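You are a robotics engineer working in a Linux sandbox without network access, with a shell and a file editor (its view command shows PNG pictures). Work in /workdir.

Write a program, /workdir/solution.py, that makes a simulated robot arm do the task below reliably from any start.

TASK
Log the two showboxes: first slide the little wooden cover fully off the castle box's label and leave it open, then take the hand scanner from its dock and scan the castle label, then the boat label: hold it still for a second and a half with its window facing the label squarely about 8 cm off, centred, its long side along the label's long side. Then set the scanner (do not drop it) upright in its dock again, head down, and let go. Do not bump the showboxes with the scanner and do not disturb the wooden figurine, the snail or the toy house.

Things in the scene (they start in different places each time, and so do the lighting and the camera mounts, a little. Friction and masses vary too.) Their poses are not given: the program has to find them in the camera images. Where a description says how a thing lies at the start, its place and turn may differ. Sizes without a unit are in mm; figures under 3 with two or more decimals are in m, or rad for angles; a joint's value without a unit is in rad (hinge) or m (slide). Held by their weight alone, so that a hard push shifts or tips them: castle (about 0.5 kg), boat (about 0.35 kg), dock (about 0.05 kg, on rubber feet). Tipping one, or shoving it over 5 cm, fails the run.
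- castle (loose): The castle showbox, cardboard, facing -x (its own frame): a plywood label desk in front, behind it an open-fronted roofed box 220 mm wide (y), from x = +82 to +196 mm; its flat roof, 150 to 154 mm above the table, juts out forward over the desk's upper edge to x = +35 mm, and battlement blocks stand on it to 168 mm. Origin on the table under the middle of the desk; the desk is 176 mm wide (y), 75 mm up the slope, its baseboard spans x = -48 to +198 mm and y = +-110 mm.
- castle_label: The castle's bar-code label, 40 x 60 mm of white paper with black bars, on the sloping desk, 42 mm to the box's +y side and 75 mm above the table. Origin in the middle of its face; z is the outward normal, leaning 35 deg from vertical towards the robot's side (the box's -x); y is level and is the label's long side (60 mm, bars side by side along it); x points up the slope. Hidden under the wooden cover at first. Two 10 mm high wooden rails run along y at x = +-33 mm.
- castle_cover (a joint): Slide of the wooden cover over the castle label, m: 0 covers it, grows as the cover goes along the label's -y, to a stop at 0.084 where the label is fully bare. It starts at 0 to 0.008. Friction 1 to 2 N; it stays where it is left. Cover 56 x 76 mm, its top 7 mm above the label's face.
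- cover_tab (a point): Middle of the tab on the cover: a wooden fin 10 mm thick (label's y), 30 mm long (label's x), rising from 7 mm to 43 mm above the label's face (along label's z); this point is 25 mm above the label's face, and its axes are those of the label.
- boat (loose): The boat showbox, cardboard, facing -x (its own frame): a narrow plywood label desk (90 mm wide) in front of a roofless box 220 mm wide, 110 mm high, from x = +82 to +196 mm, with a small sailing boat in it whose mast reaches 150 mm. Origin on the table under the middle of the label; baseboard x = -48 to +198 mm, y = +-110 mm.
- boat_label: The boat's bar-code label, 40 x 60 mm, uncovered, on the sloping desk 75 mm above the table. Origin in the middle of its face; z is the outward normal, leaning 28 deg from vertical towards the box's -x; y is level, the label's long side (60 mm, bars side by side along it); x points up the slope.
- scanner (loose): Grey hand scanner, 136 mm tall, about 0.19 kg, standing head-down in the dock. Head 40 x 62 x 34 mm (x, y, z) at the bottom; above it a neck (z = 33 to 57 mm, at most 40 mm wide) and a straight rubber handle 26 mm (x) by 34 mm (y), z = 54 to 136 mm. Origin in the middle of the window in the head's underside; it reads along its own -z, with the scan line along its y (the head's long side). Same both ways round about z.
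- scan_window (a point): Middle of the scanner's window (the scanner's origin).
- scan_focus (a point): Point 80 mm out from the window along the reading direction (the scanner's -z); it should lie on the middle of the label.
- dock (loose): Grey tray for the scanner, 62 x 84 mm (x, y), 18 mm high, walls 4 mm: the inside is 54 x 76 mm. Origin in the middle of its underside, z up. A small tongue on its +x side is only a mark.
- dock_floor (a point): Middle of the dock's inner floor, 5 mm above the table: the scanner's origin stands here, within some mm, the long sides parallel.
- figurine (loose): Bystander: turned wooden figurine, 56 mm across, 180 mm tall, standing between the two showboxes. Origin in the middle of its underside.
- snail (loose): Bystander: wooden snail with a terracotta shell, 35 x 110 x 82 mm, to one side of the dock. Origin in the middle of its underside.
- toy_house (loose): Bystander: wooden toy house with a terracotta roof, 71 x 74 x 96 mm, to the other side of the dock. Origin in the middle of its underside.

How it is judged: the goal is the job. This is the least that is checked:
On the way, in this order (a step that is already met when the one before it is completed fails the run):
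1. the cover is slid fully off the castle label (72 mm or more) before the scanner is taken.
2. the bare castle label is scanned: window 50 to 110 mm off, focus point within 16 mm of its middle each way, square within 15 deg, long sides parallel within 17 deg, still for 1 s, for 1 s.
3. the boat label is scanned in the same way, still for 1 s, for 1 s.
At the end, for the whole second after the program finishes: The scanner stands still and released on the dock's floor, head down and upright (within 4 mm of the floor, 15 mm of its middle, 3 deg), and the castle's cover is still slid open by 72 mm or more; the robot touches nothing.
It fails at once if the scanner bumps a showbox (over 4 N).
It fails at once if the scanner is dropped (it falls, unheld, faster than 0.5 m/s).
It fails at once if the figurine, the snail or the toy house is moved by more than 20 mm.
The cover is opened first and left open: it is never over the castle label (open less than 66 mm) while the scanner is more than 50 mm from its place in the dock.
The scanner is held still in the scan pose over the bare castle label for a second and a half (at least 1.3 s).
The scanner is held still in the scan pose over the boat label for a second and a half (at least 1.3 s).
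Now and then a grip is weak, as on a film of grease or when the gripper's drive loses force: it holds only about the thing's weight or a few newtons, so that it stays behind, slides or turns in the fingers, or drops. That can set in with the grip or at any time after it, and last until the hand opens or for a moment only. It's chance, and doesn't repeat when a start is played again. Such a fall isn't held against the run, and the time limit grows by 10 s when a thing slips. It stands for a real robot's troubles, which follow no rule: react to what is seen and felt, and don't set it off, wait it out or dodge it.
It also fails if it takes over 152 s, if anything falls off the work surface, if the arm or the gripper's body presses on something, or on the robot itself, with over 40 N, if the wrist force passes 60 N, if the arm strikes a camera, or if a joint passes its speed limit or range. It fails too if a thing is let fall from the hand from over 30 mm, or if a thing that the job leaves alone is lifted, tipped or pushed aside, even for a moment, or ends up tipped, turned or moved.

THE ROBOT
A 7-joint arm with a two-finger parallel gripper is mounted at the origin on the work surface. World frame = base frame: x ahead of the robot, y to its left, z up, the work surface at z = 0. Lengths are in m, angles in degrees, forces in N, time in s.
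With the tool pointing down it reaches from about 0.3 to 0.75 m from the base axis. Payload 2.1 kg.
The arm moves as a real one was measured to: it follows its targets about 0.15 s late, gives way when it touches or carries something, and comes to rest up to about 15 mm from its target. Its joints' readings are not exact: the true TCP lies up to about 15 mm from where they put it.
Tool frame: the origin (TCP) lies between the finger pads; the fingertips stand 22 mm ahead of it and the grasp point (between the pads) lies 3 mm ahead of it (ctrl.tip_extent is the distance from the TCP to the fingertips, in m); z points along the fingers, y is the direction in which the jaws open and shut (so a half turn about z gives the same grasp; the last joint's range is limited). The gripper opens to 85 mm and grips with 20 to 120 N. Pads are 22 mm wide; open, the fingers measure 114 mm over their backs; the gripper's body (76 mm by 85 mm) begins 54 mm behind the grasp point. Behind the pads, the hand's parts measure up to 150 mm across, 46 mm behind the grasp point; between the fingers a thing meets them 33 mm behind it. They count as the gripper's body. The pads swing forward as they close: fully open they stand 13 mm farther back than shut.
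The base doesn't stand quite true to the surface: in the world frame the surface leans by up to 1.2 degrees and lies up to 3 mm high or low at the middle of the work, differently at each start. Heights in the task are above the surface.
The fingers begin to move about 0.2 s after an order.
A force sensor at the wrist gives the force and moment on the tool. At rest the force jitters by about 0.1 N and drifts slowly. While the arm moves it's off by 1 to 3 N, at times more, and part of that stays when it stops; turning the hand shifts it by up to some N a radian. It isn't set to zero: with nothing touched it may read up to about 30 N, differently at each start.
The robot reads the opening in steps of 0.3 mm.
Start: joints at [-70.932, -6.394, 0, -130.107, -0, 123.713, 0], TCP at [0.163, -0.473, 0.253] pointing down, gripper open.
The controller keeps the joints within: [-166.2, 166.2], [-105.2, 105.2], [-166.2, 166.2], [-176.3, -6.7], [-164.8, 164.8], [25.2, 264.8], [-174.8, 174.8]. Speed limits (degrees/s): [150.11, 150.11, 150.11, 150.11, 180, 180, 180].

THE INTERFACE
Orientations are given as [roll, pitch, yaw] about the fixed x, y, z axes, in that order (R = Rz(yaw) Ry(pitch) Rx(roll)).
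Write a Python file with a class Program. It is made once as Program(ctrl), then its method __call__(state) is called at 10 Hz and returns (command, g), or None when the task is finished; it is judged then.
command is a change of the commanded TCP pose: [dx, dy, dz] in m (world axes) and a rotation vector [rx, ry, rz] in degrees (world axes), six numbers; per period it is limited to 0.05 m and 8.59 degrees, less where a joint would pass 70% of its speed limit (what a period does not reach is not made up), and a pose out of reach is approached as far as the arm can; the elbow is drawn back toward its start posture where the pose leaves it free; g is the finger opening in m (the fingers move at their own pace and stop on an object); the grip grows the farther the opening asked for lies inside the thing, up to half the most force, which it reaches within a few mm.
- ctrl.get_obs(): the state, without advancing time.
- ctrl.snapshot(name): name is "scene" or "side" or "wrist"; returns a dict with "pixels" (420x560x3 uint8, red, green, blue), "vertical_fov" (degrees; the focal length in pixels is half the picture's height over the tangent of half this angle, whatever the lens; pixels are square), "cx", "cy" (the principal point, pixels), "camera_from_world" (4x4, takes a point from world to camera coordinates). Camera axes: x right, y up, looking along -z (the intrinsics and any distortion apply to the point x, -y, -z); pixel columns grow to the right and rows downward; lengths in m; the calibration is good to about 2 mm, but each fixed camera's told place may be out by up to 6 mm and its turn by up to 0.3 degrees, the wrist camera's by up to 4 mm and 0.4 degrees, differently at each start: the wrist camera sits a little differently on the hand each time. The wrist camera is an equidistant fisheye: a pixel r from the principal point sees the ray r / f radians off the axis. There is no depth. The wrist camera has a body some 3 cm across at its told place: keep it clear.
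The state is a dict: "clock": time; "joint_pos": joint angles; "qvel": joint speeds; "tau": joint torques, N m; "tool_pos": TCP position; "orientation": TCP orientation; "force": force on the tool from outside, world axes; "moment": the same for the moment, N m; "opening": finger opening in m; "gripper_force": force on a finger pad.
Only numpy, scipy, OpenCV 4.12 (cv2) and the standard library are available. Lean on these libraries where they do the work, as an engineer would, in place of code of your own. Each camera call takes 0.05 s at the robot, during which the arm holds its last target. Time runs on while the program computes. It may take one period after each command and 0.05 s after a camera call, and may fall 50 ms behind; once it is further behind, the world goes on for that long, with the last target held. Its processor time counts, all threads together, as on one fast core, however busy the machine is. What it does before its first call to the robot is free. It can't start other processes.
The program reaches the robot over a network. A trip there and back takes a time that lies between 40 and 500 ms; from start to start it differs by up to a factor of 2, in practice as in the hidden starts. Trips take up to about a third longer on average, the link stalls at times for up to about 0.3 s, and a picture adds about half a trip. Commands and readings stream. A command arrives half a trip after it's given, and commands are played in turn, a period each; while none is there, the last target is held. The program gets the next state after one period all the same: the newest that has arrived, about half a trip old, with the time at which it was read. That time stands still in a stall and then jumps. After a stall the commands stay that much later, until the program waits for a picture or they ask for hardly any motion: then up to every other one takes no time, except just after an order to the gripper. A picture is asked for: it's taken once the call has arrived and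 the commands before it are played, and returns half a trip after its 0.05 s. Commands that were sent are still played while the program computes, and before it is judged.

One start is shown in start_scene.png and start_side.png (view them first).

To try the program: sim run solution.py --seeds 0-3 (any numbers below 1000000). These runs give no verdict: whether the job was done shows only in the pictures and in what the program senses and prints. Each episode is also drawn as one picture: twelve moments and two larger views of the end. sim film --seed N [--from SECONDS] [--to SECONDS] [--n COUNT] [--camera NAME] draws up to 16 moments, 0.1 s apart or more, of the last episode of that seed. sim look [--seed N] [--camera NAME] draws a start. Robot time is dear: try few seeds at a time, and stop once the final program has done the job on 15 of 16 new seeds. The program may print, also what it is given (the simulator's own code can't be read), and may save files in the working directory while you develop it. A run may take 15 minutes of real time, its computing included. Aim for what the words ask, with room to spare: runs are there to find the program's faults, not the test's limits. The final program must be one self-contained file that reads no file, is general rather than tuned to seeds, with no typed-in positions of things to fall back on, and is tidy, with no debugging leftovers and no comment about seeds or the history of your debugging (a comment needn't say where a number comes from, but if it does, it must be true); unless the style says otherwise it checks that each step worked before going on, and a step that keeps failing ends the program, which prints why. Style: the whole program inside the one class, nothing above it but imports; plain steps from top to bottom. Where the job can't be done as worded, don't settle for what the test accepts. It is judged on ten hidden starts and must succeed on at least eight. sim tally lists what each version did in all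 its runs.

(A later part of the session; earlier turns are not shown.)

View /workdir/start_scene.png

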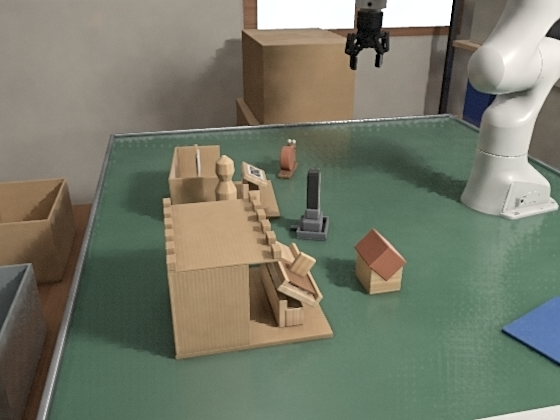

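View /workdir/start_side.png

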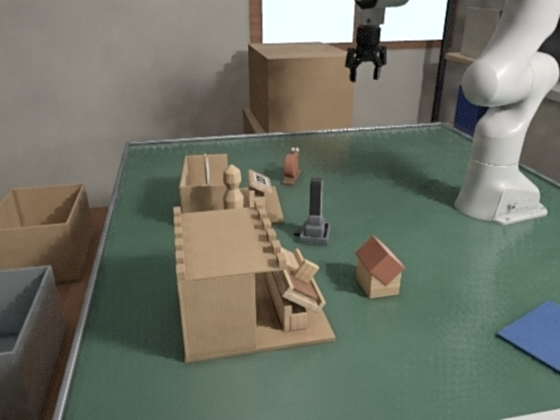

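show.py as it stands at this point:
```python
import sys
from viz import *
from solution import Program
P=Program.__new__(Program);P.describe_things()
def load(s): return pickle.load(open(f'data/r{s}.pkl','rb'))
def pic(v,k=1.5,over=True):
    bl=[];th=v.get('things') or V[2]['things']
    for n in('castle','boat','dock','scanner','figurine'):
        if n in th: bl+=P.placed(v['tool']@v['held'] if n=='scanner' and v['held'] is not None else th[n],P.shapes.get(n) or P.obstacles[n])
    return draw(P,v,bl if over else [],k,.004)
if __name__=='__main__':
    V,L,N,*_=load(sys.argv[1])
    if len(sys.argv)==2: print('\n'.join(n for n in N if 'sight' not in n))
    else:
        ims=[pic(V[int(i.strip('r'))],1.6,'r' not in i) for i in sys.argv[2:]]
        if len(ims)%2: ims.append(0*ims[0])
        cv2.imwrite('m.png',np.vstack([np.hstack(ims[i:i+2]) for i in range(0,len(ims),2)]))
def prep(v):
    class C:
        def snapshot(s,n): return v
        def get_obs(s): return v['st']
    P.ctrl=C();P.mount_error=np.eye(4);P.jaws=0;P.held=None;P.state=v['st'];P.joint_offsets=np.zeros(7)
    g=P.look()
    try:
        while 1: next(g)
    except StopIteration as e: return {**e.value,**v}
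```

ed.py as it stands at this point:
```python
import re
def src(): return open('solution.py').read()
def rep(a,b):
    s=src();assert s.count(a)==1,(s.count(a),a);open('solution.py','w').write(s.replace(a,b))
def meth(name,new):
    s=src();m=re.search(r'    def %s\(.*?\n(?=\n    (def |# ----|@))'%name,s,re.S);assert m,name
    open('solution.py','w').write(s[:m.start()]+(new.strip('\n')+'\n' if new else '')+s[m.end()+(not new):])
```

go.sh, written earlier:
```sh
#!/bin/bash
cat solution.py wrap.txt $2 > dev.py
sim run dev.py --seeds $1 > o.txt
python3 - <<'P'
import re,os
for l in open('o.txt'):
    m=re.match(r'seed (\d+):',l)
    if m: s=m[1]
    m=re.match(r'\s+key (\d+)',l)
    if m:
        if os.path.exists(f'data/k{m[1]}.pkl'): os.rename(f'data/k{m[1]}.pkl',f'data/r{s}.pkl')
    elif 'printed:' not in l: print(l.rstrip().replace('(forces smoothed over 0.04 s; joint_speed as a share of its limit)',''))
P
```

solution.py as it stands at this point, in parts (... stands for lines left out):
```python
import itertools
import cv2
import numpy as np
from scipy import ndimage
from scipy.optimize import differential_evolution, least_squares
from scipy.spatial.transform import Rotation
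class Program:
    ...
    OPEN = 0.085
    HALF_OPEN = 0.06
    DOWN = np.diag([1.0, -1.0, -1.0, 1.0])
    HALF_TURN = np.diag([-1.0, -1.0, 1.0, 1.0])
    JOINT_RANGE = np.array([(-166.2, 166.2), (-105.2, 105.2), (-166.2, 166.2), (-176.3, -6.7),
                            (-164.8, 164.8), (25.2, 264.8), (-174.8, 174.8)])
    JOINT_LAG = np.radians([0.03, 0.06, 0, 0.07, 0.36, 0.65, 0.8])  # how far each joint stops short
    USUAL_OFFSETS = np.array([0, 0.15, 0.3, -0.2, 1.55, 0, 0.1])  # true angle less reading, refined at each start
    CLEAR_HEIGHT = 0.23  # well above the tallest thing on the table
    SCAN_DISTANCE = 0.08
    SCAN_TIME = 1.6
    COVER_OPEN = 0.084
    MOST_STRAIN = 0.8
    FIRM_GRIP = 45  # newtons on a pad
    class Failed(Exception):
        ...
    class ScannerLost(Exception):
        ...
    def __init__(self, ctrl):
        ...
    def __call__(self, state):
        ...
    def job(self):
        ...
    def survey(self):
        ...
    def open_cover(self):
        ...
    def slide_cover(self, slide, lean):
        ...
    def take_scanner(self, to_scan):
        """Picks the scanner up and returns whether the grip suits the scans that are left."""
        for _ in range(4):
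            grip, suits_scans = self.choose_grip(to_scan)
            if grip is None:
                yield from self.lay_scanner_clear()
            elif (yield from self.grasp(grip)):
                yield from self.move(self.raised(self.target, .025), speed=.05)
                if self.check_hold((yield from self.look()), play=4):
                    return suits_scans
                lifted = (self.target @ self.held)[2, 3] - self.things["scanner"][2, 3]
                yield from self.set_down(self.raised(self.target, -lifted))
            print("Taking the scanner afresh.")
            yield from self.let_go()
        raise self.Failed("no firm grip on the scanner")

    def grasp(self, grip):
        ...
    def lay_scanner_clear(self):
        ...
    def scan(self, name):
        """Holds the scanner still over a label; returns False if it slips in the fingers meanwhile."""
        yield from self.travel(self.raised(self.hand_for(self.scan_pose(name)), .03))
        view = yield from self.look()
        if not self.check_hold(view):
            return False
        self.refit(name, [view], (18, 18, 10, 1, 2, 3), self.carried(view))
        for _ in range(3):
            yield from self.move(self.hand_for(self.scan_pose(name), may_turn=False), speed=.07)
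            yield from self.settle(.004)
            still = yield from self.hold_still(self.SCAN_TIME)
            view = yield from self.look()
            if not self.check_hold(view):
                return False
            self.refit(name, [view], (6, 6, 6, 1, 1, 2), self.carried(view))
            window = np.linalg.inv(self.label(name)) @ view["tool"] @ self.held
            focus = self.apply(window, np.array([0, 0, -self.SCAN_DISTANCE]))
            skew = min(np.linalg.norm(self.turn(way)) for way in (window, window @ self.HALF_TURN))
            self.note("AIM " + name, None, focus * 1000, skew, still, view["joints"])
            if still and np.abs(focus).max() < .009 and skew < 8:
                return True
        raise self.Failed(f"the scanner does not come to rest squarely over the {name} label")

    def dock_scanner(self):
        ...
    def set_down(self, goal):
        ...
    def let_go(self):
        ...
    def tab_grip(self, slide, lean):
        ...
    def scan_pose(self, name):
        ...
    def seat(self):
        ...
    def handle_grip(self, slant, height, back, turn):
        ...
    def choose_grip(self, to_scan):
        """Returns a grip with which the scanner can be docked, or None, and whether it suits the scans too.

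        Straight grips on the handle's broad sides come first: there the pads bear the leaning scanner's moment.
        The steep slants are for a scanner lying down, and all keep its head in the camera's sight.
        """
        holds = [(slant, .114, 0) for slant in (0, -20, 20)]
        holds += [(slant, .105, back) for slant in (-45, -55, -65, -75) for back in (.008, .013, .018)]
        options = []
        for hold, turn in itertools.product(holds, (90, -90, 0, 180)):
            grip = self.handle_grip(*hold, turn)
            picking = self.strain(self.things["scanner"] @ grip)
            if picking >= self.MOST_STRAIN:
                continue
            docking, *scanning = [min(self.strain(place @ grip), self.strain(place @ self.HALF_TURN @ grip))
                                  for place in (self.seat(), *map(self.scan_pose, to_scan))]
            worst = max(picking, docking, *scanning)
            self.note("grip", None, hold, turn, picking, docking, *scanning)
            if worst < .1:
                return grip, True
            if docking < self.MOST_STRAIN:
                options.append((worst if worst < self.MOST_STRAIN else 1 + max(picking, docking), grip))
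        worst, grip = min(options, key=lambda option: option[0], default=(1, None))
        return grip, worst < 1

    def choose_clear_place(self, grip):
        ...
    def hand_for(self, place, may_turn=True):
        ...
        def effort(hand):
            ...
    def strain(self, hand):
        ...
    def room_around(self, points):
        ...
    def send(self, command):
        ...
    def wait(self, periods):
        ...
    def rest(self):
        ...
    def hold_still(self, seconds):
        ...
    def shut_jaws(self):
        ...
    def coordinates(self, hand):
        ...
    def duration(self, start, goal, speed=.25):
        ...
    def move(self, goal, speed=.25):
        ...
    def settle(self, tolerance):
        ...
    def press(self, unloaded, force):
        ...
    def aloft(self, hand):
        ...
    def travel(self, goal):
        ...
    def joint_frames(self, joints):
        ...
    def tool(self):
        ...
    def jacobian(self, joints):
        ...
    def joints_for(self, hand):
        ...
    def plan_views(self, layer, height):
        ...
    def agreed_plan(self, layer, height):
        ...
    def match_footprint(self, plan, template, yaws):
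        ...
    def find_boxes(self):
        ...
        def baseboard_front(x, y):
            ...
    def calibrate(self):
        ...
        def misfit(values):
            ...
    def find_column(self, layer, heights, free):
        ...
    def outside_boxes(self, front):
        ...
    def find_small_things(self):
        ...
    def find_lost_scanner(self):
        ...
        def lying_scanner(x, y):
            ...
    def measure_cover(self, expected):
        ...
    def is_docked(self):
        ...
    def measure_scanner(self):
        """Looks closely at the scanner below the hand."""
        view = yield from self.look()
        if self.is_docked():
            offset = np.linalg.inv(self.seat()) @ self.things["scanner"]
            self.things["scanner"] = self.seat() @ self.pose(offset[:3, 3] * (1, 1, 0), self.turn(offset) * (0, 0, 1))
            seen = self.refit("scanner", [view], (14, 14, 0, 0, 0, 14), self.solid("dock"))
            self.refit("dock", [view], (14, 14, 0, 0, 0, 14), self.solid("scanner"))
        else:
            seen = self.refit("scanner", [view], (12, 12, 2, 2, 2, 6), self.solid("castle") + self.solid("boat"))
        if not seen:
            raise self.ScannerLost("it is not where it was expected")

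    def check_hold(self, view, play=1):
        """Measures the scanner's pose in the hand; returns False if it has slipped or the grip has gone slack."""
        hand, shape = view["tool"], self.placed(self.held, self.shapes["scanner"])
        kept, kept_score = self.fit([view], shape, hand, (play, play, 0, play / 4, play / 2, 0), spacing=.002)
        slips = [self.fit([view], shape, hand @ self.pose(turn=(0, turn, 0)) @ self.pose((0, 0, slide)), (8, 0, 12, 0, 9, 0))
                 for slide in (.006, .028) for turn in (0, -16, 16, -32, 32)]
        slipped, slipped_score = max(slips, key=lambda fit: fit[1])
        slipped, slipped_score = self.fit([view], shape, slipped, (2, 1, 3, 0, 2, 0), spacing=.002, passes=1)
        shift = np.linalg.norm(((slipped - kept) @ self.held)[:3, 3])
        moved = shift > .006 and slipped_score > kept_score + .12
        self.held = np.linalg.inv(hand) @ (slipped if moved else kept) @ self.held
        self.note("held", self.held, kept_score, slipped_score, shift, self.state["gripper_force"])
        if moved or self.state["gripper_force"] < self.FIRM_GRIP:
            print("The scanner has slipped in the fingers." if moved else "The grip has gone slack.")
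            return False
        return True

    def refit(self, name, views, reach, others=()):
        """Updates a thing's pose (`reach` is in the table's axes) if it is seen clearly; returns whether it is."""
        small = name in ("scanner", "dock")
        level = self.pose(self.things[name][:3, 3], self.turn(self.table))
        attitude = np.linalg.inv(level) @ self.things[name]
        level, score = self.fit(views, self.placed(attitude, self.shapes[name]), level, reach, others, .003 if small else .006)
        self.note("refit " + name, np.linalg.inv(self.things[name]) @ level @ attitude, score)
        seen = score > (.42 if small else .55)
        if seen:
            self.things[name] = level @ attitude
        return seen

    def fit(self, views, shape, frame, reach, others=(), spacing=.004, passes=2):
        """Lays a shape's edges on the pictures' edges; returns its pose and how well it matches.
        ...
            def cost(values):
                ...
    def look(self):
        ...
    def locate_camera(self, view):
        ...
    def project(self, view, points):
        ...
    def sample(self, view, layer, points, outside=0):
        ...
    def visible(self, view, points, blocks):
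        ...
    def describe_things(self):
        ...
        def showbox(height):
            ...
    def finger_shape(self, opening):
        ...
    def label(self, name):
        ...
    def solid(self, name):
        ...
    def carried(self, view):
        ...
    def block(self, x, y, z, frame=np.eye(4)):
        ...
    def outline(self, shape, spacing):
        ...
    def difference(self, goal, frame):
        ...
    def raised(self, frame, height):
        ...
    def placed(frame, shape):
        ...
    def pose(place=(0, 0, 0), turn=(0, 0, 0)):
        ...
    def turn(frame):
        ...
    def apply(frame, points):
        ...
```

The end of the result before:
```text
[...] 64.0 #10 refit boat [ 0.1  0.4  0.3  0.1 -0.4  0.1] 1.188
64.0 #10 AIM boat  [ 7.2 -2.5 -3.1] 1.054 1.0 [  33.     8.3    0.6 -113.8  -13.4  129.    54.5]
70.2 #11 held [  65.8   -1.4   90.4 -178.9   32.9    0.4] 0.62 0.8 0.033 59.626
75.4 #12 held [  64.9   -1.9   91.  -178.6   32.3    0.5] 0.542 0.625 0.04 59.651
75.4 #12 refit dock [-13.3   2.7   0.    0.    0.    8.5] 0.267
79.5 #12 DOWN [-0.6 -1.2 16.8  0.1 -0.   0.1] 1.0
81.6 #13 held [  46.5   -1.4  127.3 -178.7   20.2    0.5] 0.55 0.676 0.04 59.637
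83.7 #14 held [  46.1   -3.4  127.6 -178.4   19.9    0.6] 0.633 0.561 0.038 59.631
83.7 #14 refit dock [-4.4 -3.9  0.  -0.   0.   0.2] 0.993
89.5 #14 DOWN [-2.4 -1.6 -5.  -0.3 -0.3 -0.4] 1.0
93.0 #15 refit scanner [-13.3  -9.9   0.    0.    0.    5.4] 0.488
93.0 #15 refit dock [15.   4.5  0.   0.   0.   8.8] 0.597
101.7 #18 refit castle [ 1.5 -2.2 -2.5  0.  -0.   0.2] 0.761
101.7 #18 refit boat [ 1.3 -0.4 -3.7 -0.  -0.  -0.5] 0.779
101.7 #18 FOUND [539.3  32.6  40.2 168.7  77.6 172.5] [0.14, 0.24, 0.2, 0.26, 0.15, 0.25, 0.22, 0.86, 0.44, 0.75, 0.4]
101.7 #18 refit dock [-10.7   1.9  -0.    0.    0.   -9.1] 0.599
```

```bash
cd /workdir; python3 show.py 5 10 11 11r 13 14 15; cp data/r5.pkl data/r5bad.pkl; cp data/r7.pkl data/r7drop.pkl; cp data/r8.pkl data/r8drop.pkl
```

View /workdir/m.png

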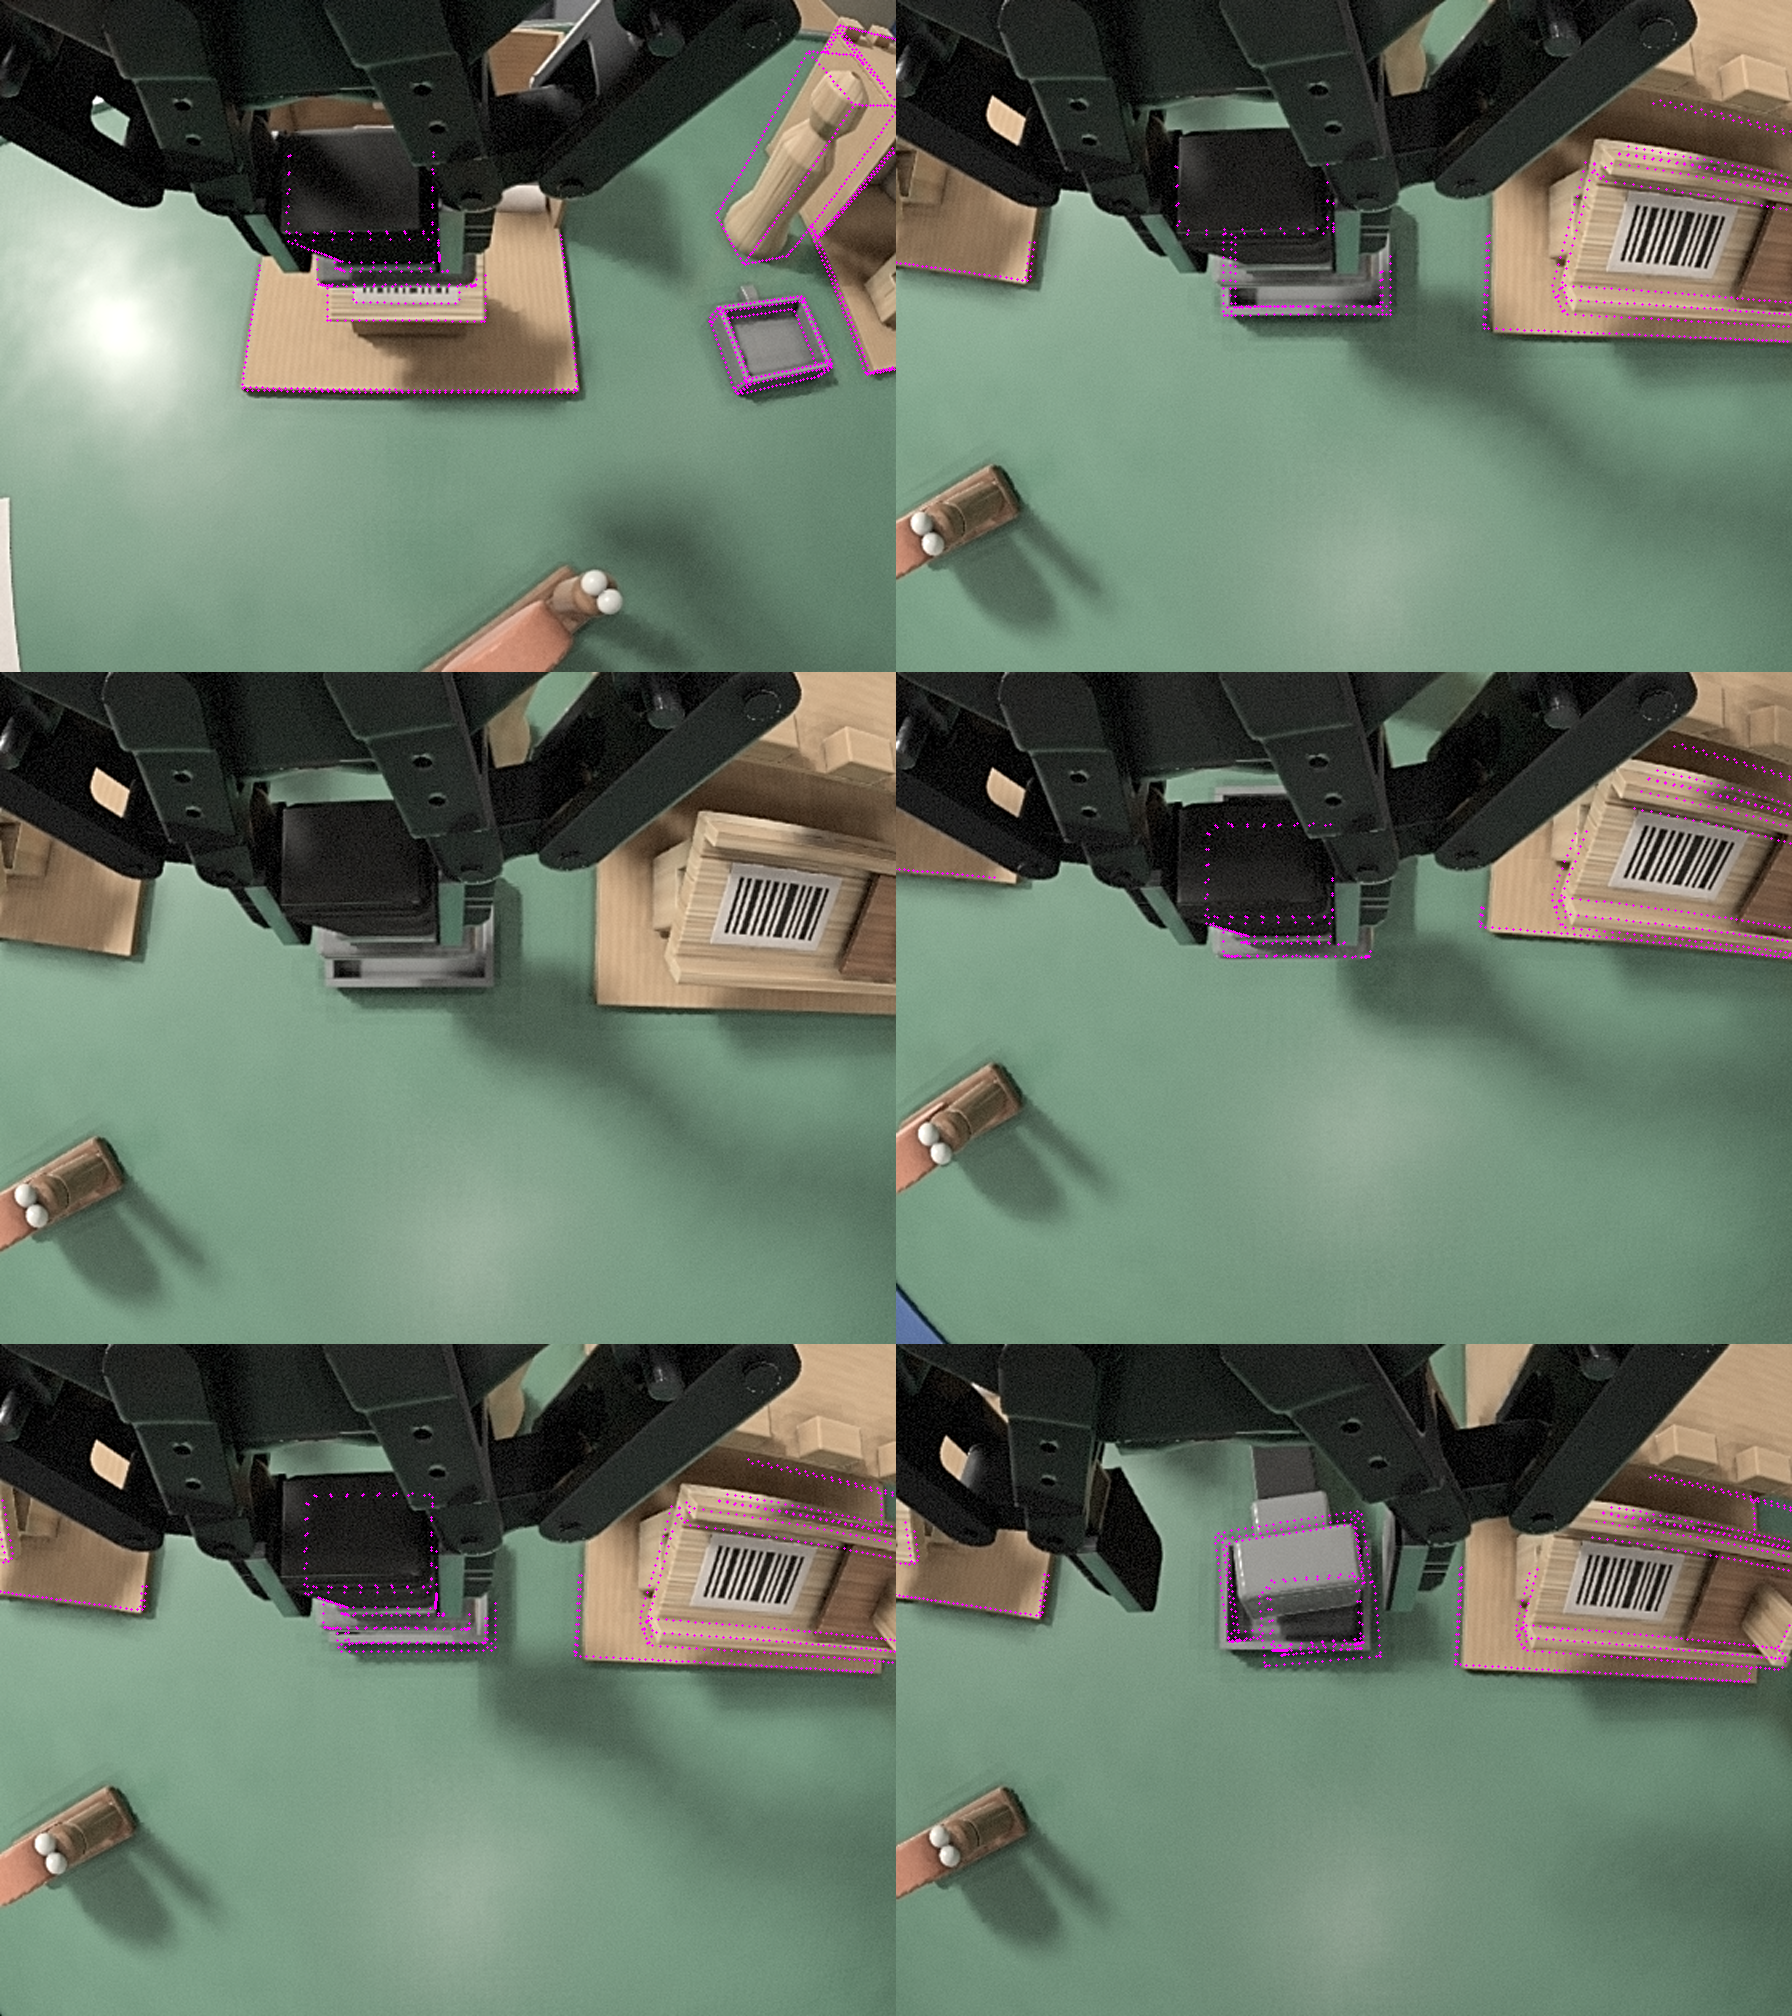

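```bash
cd /workdir; python3 - <<'E'
from ed import *
rep("for slant in (0, -20, 20)]","for slant in (0, -20)]")
rep("The steep slants are for a scanner lying down, and all keep its head in the camera's sight.","The steep slants are for a scanner lying down. All of them keep its head in the camera's sight.")
rep('''                options.append((worst if worst < self.MOST_STRAIN else 1 + max(picking, docking), grip))
        worst, grip = min(options, key=lambda option: option[0], default=(1, None))
        return grip, worst < 1
''','''                suits_scans = worst < self.MOST_STRAIN
                cost = abs(hold[0]) / 150 + (worst if suits_scans else 2 + max(picking, docking))
                options.append((cost, grip, suits_scans))
        return min(options, key=lambda option: option[0])[1:] if options else (None, False)
''')
meth('check_hold','''
    def check_hold(self, view, play=1):
        """Measures the scanner's pose in the hand; returns False if it has slipped or the grip has gone slack."""
        hand, shape = view["tool"], self.placed(self.held, self.shapes["scanner"])
        points, _ = self.outline(shape, .004)

        def shown(frame):
            return self.visible(view, self.apply(frame, points), self.placed(frame, shape)).sum()

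        def evidence(fit):
            """A pose that hides most edges can match by chance, so it counts for less."""
            return fit[1] * min(1, shown(fit[0]) / (.75 * shown(hand) + 1))

        kept = self.fit([view], shape, hand, (play, play, 0, play / 4, play / 2, 0), spacing=.002)
        slips = [self.fit([view], shape, hand @ self.pose(turn=(0, turn, 0)) @ self.pose(-slide * self.held[:3, 2]), (8, 0, 12, 0, 9, 0))
                 for slide in (.006, .028) for turn in (0, -16, 16, -32, 32)]
        slip = self.fit([view], shape, max(slips, key=evidence)[0], (2, 1, 3, 0, 2, 0), spacing=.002, passes=1)
        best = slip if evidence(slip) > max(evidence(kept) + .12, .4) else kept
        moved = np.linalg.norm(((best[0] - kept[0]) @ self.held)[:3, 3]) > .007
        self.note("held", np.linalg.inv(hand) @ best[0] @ self.held, evidence(kept), evidence(slip), np.linalg.norm(((slip[0] - kept[0]) @ self.held)[:3, 3]), self.state["gripper_force"])
        self.held = np.linalg.inv(hand) @ best[0] @ self.held
        if moved or self.state["gripper_force"] < self.FIRM_GRIP:
            print("The scanner has slipped in the fingers." if moved else "The grip has gone slack.")
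            return False
        return True
''')
rep("seen = score > (.42 if small else .55)","seen = score > .5")
rep('''        small = name in ("scanner", "dock")
''','''        spacing = .003 if name in ("scanner", "dock") else .006
''')
rep("others, .003 if small else .006)","others, spacing)")
rep('''        if not seen:
            raise self.ScannerLost("it is not''','''        handle = self.apply(self.things["scanner"], np.linspace((0, 0, .06), (0, 0, .13), 8))
        if not seen or self.sample(view, "grey", handle[None], outside=1).mean() < .7:
            raise self.ScannerLost("it is not''')
E
cat > t13.py <<'E'
from show import *
from multiprocessing import Pool
def f(s):
    V,L,N,dq,tab=load(s);o=[s]
    for i,v in enumerate(V):
        th,H=v['before']
        if any(f'#{i} refit scanner' in x for x in N):
            v=prep(v);o.append('grey %.2f'%P.sample(v,'grey',P.apply(v['things']['scanner'], np.linspace((0, 0, .06), (0, 0, .13), 8))[None],1).mean())
        if H is None: continue
        v=prep(v);P.state=v['st'];P.held=H;P.note=lambda w,T,a,b,c,d:o.append('(%.2f %+.2f %d)'%(a,b-a,c*1000));P.check_hold(v,4 if V[i-1]['before'][1] is None else 1)
    return ' '.join(o)
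print('\n'.join(Pool(4).map(f,sys.argv[1:])))
E
OMP_NUM_THREADS=1 python3 t13.py 0 1 2 3 4 5bad 7 8
cat > d4.txt <<'E'
Base2=Program
class Program(Base2):
    k=0
    def handle_grip(s,sl,h,b,t): return Base2.handle_grip(s,sl,h+(.018 if s.k==0 else 0),b,t)
    def check_hold(s,*a,**k):
        r=Base2.check_hold(s,*a,**k);s.k+=1
        if s.k==1: s.held=s.pose((0,0,-.018))@s.held
        return r
E
./go.sh 5 d4.txt; python3 show.py 5 | grep -vE "press|settle|grip"|awk '$1>28'; ./go.sh 9 d3.txt; python3 show.py 9 | grep -vE "press|settle"
```

```text
The grip has gone slack.
The grip has gone slack.
0 grey 1.00 (0.79 -0.03 2) (0.93 +0.00 1) (0.88 +0.00 0) (0.68 +0.01 1) (0.77 +0.01 1) (0.75 -0.03 0) grey 1.00
1 grey 1.00 (0.74 -0.04 11) (0.55 +0.04 4) (0.61 +0.00 1) (0.57 -0.03 4) (0.65 -0.03 0) (0.69 +0.02 5) grey 1.00
2 grey 1.00 (0.71 +0.00 6) (0.73 -0.03 7) (0.77 -0.01 1) (0.72 -0.01 0) (0.75 +0.00 0) (0.66 +0.03 0) grey 1.00
3 grey 1.00 (0.75 -0.02 6) grey 1.00 (0.72 +0.04 3) (0.70 +0.03 0) (0.79 +0.05 1) (0.61 +0.00 1) (0.75 +0.04 5) (0.68 -0.02 1) grey 1.00
4 grey 1.00 (0.61 +0.06 5) (0.68 +0.06 3) (0.70 +0.01 1) (0.59 +0.02 2) (0.69 +0.05 3) (0.62 +0.03 3) grey 1.00
5bad grey 1.00 (0.64 -0.01 14) (0.61 +0.11 6) (0.75 -0.00 20) (0.73 -0.03 1) (0.72 +0.06 4) (0.62 +0.05 11) (0.54 +0.11 40) (0.55 +0.19 3) (0.63 -0.18 37) grey 1.00
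7 grey 1.00 (0.68 -0.09 3) (0.86 +0.02 1) (0.79 +0.03 2) grey 1.00 grey 1.00 (0.73 -0.01 1) (0.89 +0.01 0) (0.88 +0.01 0) (0.83 +0.01 0) grey 1.00
8 grey 1.00 (0.75 -0.03 2) (0.86 -0.01 0) (0.22 +0.15 46) grey 1.00 grey 1.00 (0.79 -0.00 2) (0.93 -0.00 1) (0.65 +0.19 4) (0.82 -0.04 4) (0.90 +0.05 0) (0.79 -0.02 0) grey 1.00
seed 5: ran (110.73 s, 9.43 s of it while the program computed)
  peaks : {'wrist_N': 11.8, 'joint_speed': 0.37}
    The cover is open by 84 mm.
    Taking the scanner afresh.
    Looking for the scanner: it slipped out of the fingers
    Scanned the castle label.
    Scanned the boat label.
    Done: the scanner stands in its dock.
seed 5 drawn, picture: /workdir/pics/film_24_5.png
1 run
32.8 #5 refit scanner [0.1 1.1 0.  0.  0.  1.6] 0.807
32.8 #5 refit dock [-3.7 -0.4  0.   0.   0.   0.7] 0.793
42.0 #6 refit scanner [ 1.1 -0.8  0.  -0.   0.   0.4] 0.801
42.0 #6 refit dock [-0.5 -0.1  0.  -0.   0.   0.6] 0.931
47.8 #7 held [  -0.1   -0.6  133.2 -179.5    0.4    0. ] 0.674 0.651 0.001 59.621
57.3 #10 refit castle [ 0.4  0.3 -0.8 -0.  -0.  -0. ] 0.88
57.3 #10 refit boat [ 0.1 -0.6  1.2 -0.   0.   0.3] 0.903
57.3 #10 FOUND [551.9  39.4   6.    0.8   0.2  -5.8] [0.28, 0.57, 0.4, 0.35, 0.35, 0.38, 0.35, 0.33, 0.24, 0.41, 0.27]
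57.3 #10 refit dock [ 1.2  0.   0.  -0.   0.   0.3] 0.588
64.5 #11 refit scanner [1.6 0.  0.  0.  0.  2.5] 0.773
64.5 #11 refit dock [ 0.5  0.1 -0.  -0.   0.  -0.1] 0.866
70.3 #12 held [  -1.6   -0.9  115.5 -179.9   -1.2   -0. ] 0.666 0.719 0.001 59.459
76.0 #13 held [ -1.5  -0.8 115.5 180.   -1.2  -0. ] 0.603 0.622 0.002 59.513
76.0 #13 refit castle [ 3.5  3.1 -1.3  0.3 -1.2 -0. ] 0.848
81.4 #14 held [  -1.1   -1.2  115.5 -179.8   -1.    -0. ] 0.553 0.566 0.001 59.496
81.4 #14 refit castle [-2.  -0.1  0.7  0.6  0.3  0.8] 0.796
81.4 #14 AIM castle  [ 1.9  0.2 -1.3] 1.244 1.0 [  -0.3  -28.7  -20.5 -172.5   -3.4  182.1  -11.7]
88.0 #15 held [  -1.    -1.7  115.5 -179.6   -1.1   -0. ] 0.597 0.597 0.002 59.498
88.0 #15 refit boat [ 0.6 -0.1  2.5  0.3 -1.6  0.1] 1.033
94.8 #16 held [  -0.9   -2.1  115.5 -179.3   -0.9   -0. ] 0.597 0.582 0.005 59.509
94.8 #16 refit boat [-0.8  0.3  0.9  0.   0.3  0.1] 0.956
94.8 #16 AIM boat  [ 6.7 -2.6  0.4] 1.379 1.0 [  33.     3.1    2.9 -125.8  -43.4  143.    81.1]
101.1 #17 held [  -1.2   -1.1  115.5 -179.5   -0.6   -0. ] 0.652 0.714 0.002 59.481
101.1 #17 refit dock [-3.  -4.5 -0.   0.   0.  -0.1] 0.646
105.6 #17 DOWN [ 0.2  0.9  0.2  0.3 -0.1 -0.1] 1.0
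109.1 #18 refit scanner [ 1.2  1.2  0.  -0.   0.   0.3] 0.757
109.1 #18 refit dock [ 4.2  4.6  0.  -0.   0.   0.5] 0.756
seed 9: ran (93.6 s, 5.88 s of it while the program computed)
  peaks : {'wrist_N': 9.26, 'joint_speed': 0.22}
    The cover is open by 80 mm.
    The scanner has slipped in the fingers.
    Taking the scanner afresh.
    Scanned the castle label.
    Scanned the boat label.
    Done: the scanner stands in its dock.
seed 9 drawn, picture: /workdir/pics/film_25_9.png
1 run
8.4 #2 box [588. 224.   0.   0.   0.  12.] [0.54, 0.94]
8.4 #2 box [ 600. -272.    0.    0.    0.    8.] [1.01, 0.5]
8.4 #2 calibrated [ 0.   0.   6.1 -0.5  0.7 -0. ] [ 0.   0.2  0.3 -0.2  1.5 -0.   0.1] 0.44 6.0
8.4 #2 dock [484.   64.   -0.2  -0.5   0.7  -0. ] 0.546
8.4 #2 toy [432.  364.   -2.   -0.5   0.7  -0. ] 0.572
8.4 #2 other toy [ 456.  -248.     2.6   -0.5    0.7   -0. ] 0.512
8.4 #2 figurine [636.    4.   -1.5  -0.5   0.7  -0. ] 0.617
8.4 #2 dock [480.5  65.7   1.2  -0.8   0.3 -34. ] [0.32, 0.64, 0.62, 0.21, 0.23, 0.21]
8.4 #2 lean  10.0 [[0.0, 0.0, 0.0], [0.0, 0.0, 0.0], [0.0, 0.0, 0.0]]
15.7 #3 refit castle [-0.7 -1.   1.7 -0.4  0.1  0. ] 0.894
15.7 #3 cover  0.001 [0.62, 0.31, 0.22, 0.24, 0.24, 0.16, 0.03, 0.0, 0.03]
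24.9 #3 slid  0.081 9.201
28.0 #4 refit castle [-0.8  1.5  0.3  0.2 -0.1 -0.9] 0.877
28.0 #4 cover  0.08 [0.3, 0.25, 0.29, 0.43, 0.41, 0.39, 0.31, 0.38, 0.62]
28.0 #4 grip  (0, 0.114, 0) 90.0 0.0 0.0 0.0 0.0
33.4 #5 refit scanner [ 2.5  1.   0.  -0.   0.  -0.2] 0.723
33.4 #5 refit dock [-0.2 -1.9  0.   0.   0.  -0. ] 0.883
39.2 #6 held [ -9.3   0.2 131.  175.8   0.   90. ] 0.596 0.784 0.017 58.869
41.3 #6 DOWN [ 0.1 -0.5  4.7 -0.   0.   0. ] 1.0
43.5 #6 grip  (0, 0.114, 0) 90.0 0.0 0.0 0.0 0.0
45.2 #7 refit scanner [ 0.6 -1.3  0.   0.   0.   1.5] 0.67
45.2 #7 refit dock [-0.1  0.1  0.   0.   0.   0. ] 0.969
52.0 #8 held [ -1.1   0.7 114.5 178.6   1.2  90. ] 0.605 0.646 0.006 58.221
59.6 #9 held [ -0.1  -1.  114.5 178.7   0.9  90. ] 0.655 0.594 0.003 58.291
59.6 #9 refit castle [ 2.4 -0.2  2.1 -0.2 -2.2  0.2] 1.074
66.2 #10 held [ -0.8  -0.3 114.5 178.6   1.1  90. ] 0.635 0.639 0.002 58.366
66.2 #10 refit castle [-4.   1.9  6.7 -0.3 -0.9 -0.7] 0.929
66.2 #10 AIM castle  [ 2.9 -1.  -6.4] 0.782 1.0 [ -13.5  -11.2  -13.5 -147.4   58.9  161.6    1.8]
72.7 #11 held [  1.6  -0.5 114.5 179.2   1.1  90. ] 0.47 0.527 0.007 58.352
72.7 #11 refit boat [ 2.4 -2.1  0.2  0.3 -0.6  0.2] 1.026
78.1 #12 held [  2.1  -0.9 114.5 179.5   1.2  90. ] 0.586 0.611 0.005 58.339
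78.1 #12 refit boat [-0.4  0.1  0.4 -0.   0.1 -0. ] 0.971
78.1 #12 AIM boat  [ 0.6 -4.4 -0.5] 0.822 1.0 [   7.1  -10.6   14.9 -147.5  -17.1  165.5  115.3]
83.9 #13 held [ -0.3  -0.4 114.5 178.9   1.   90. ] 0.594 0.627 0.008 58.338
83.9 #13 refit dock [ 3.8 -1.  -0.  -0.   0.   0.1] 1.072
88.5 #13 DOWN [-0.9  1.   0.8 -0.   0.1 -0.1] 1.0
91.9 #14 refit scanner [ 1.7 -0.9 -0.   0.   0.   0.5] 0.501
91.9 #14 refit dock [-0.2 -0.   0.   0.   0.  -0.1] 1.061
```

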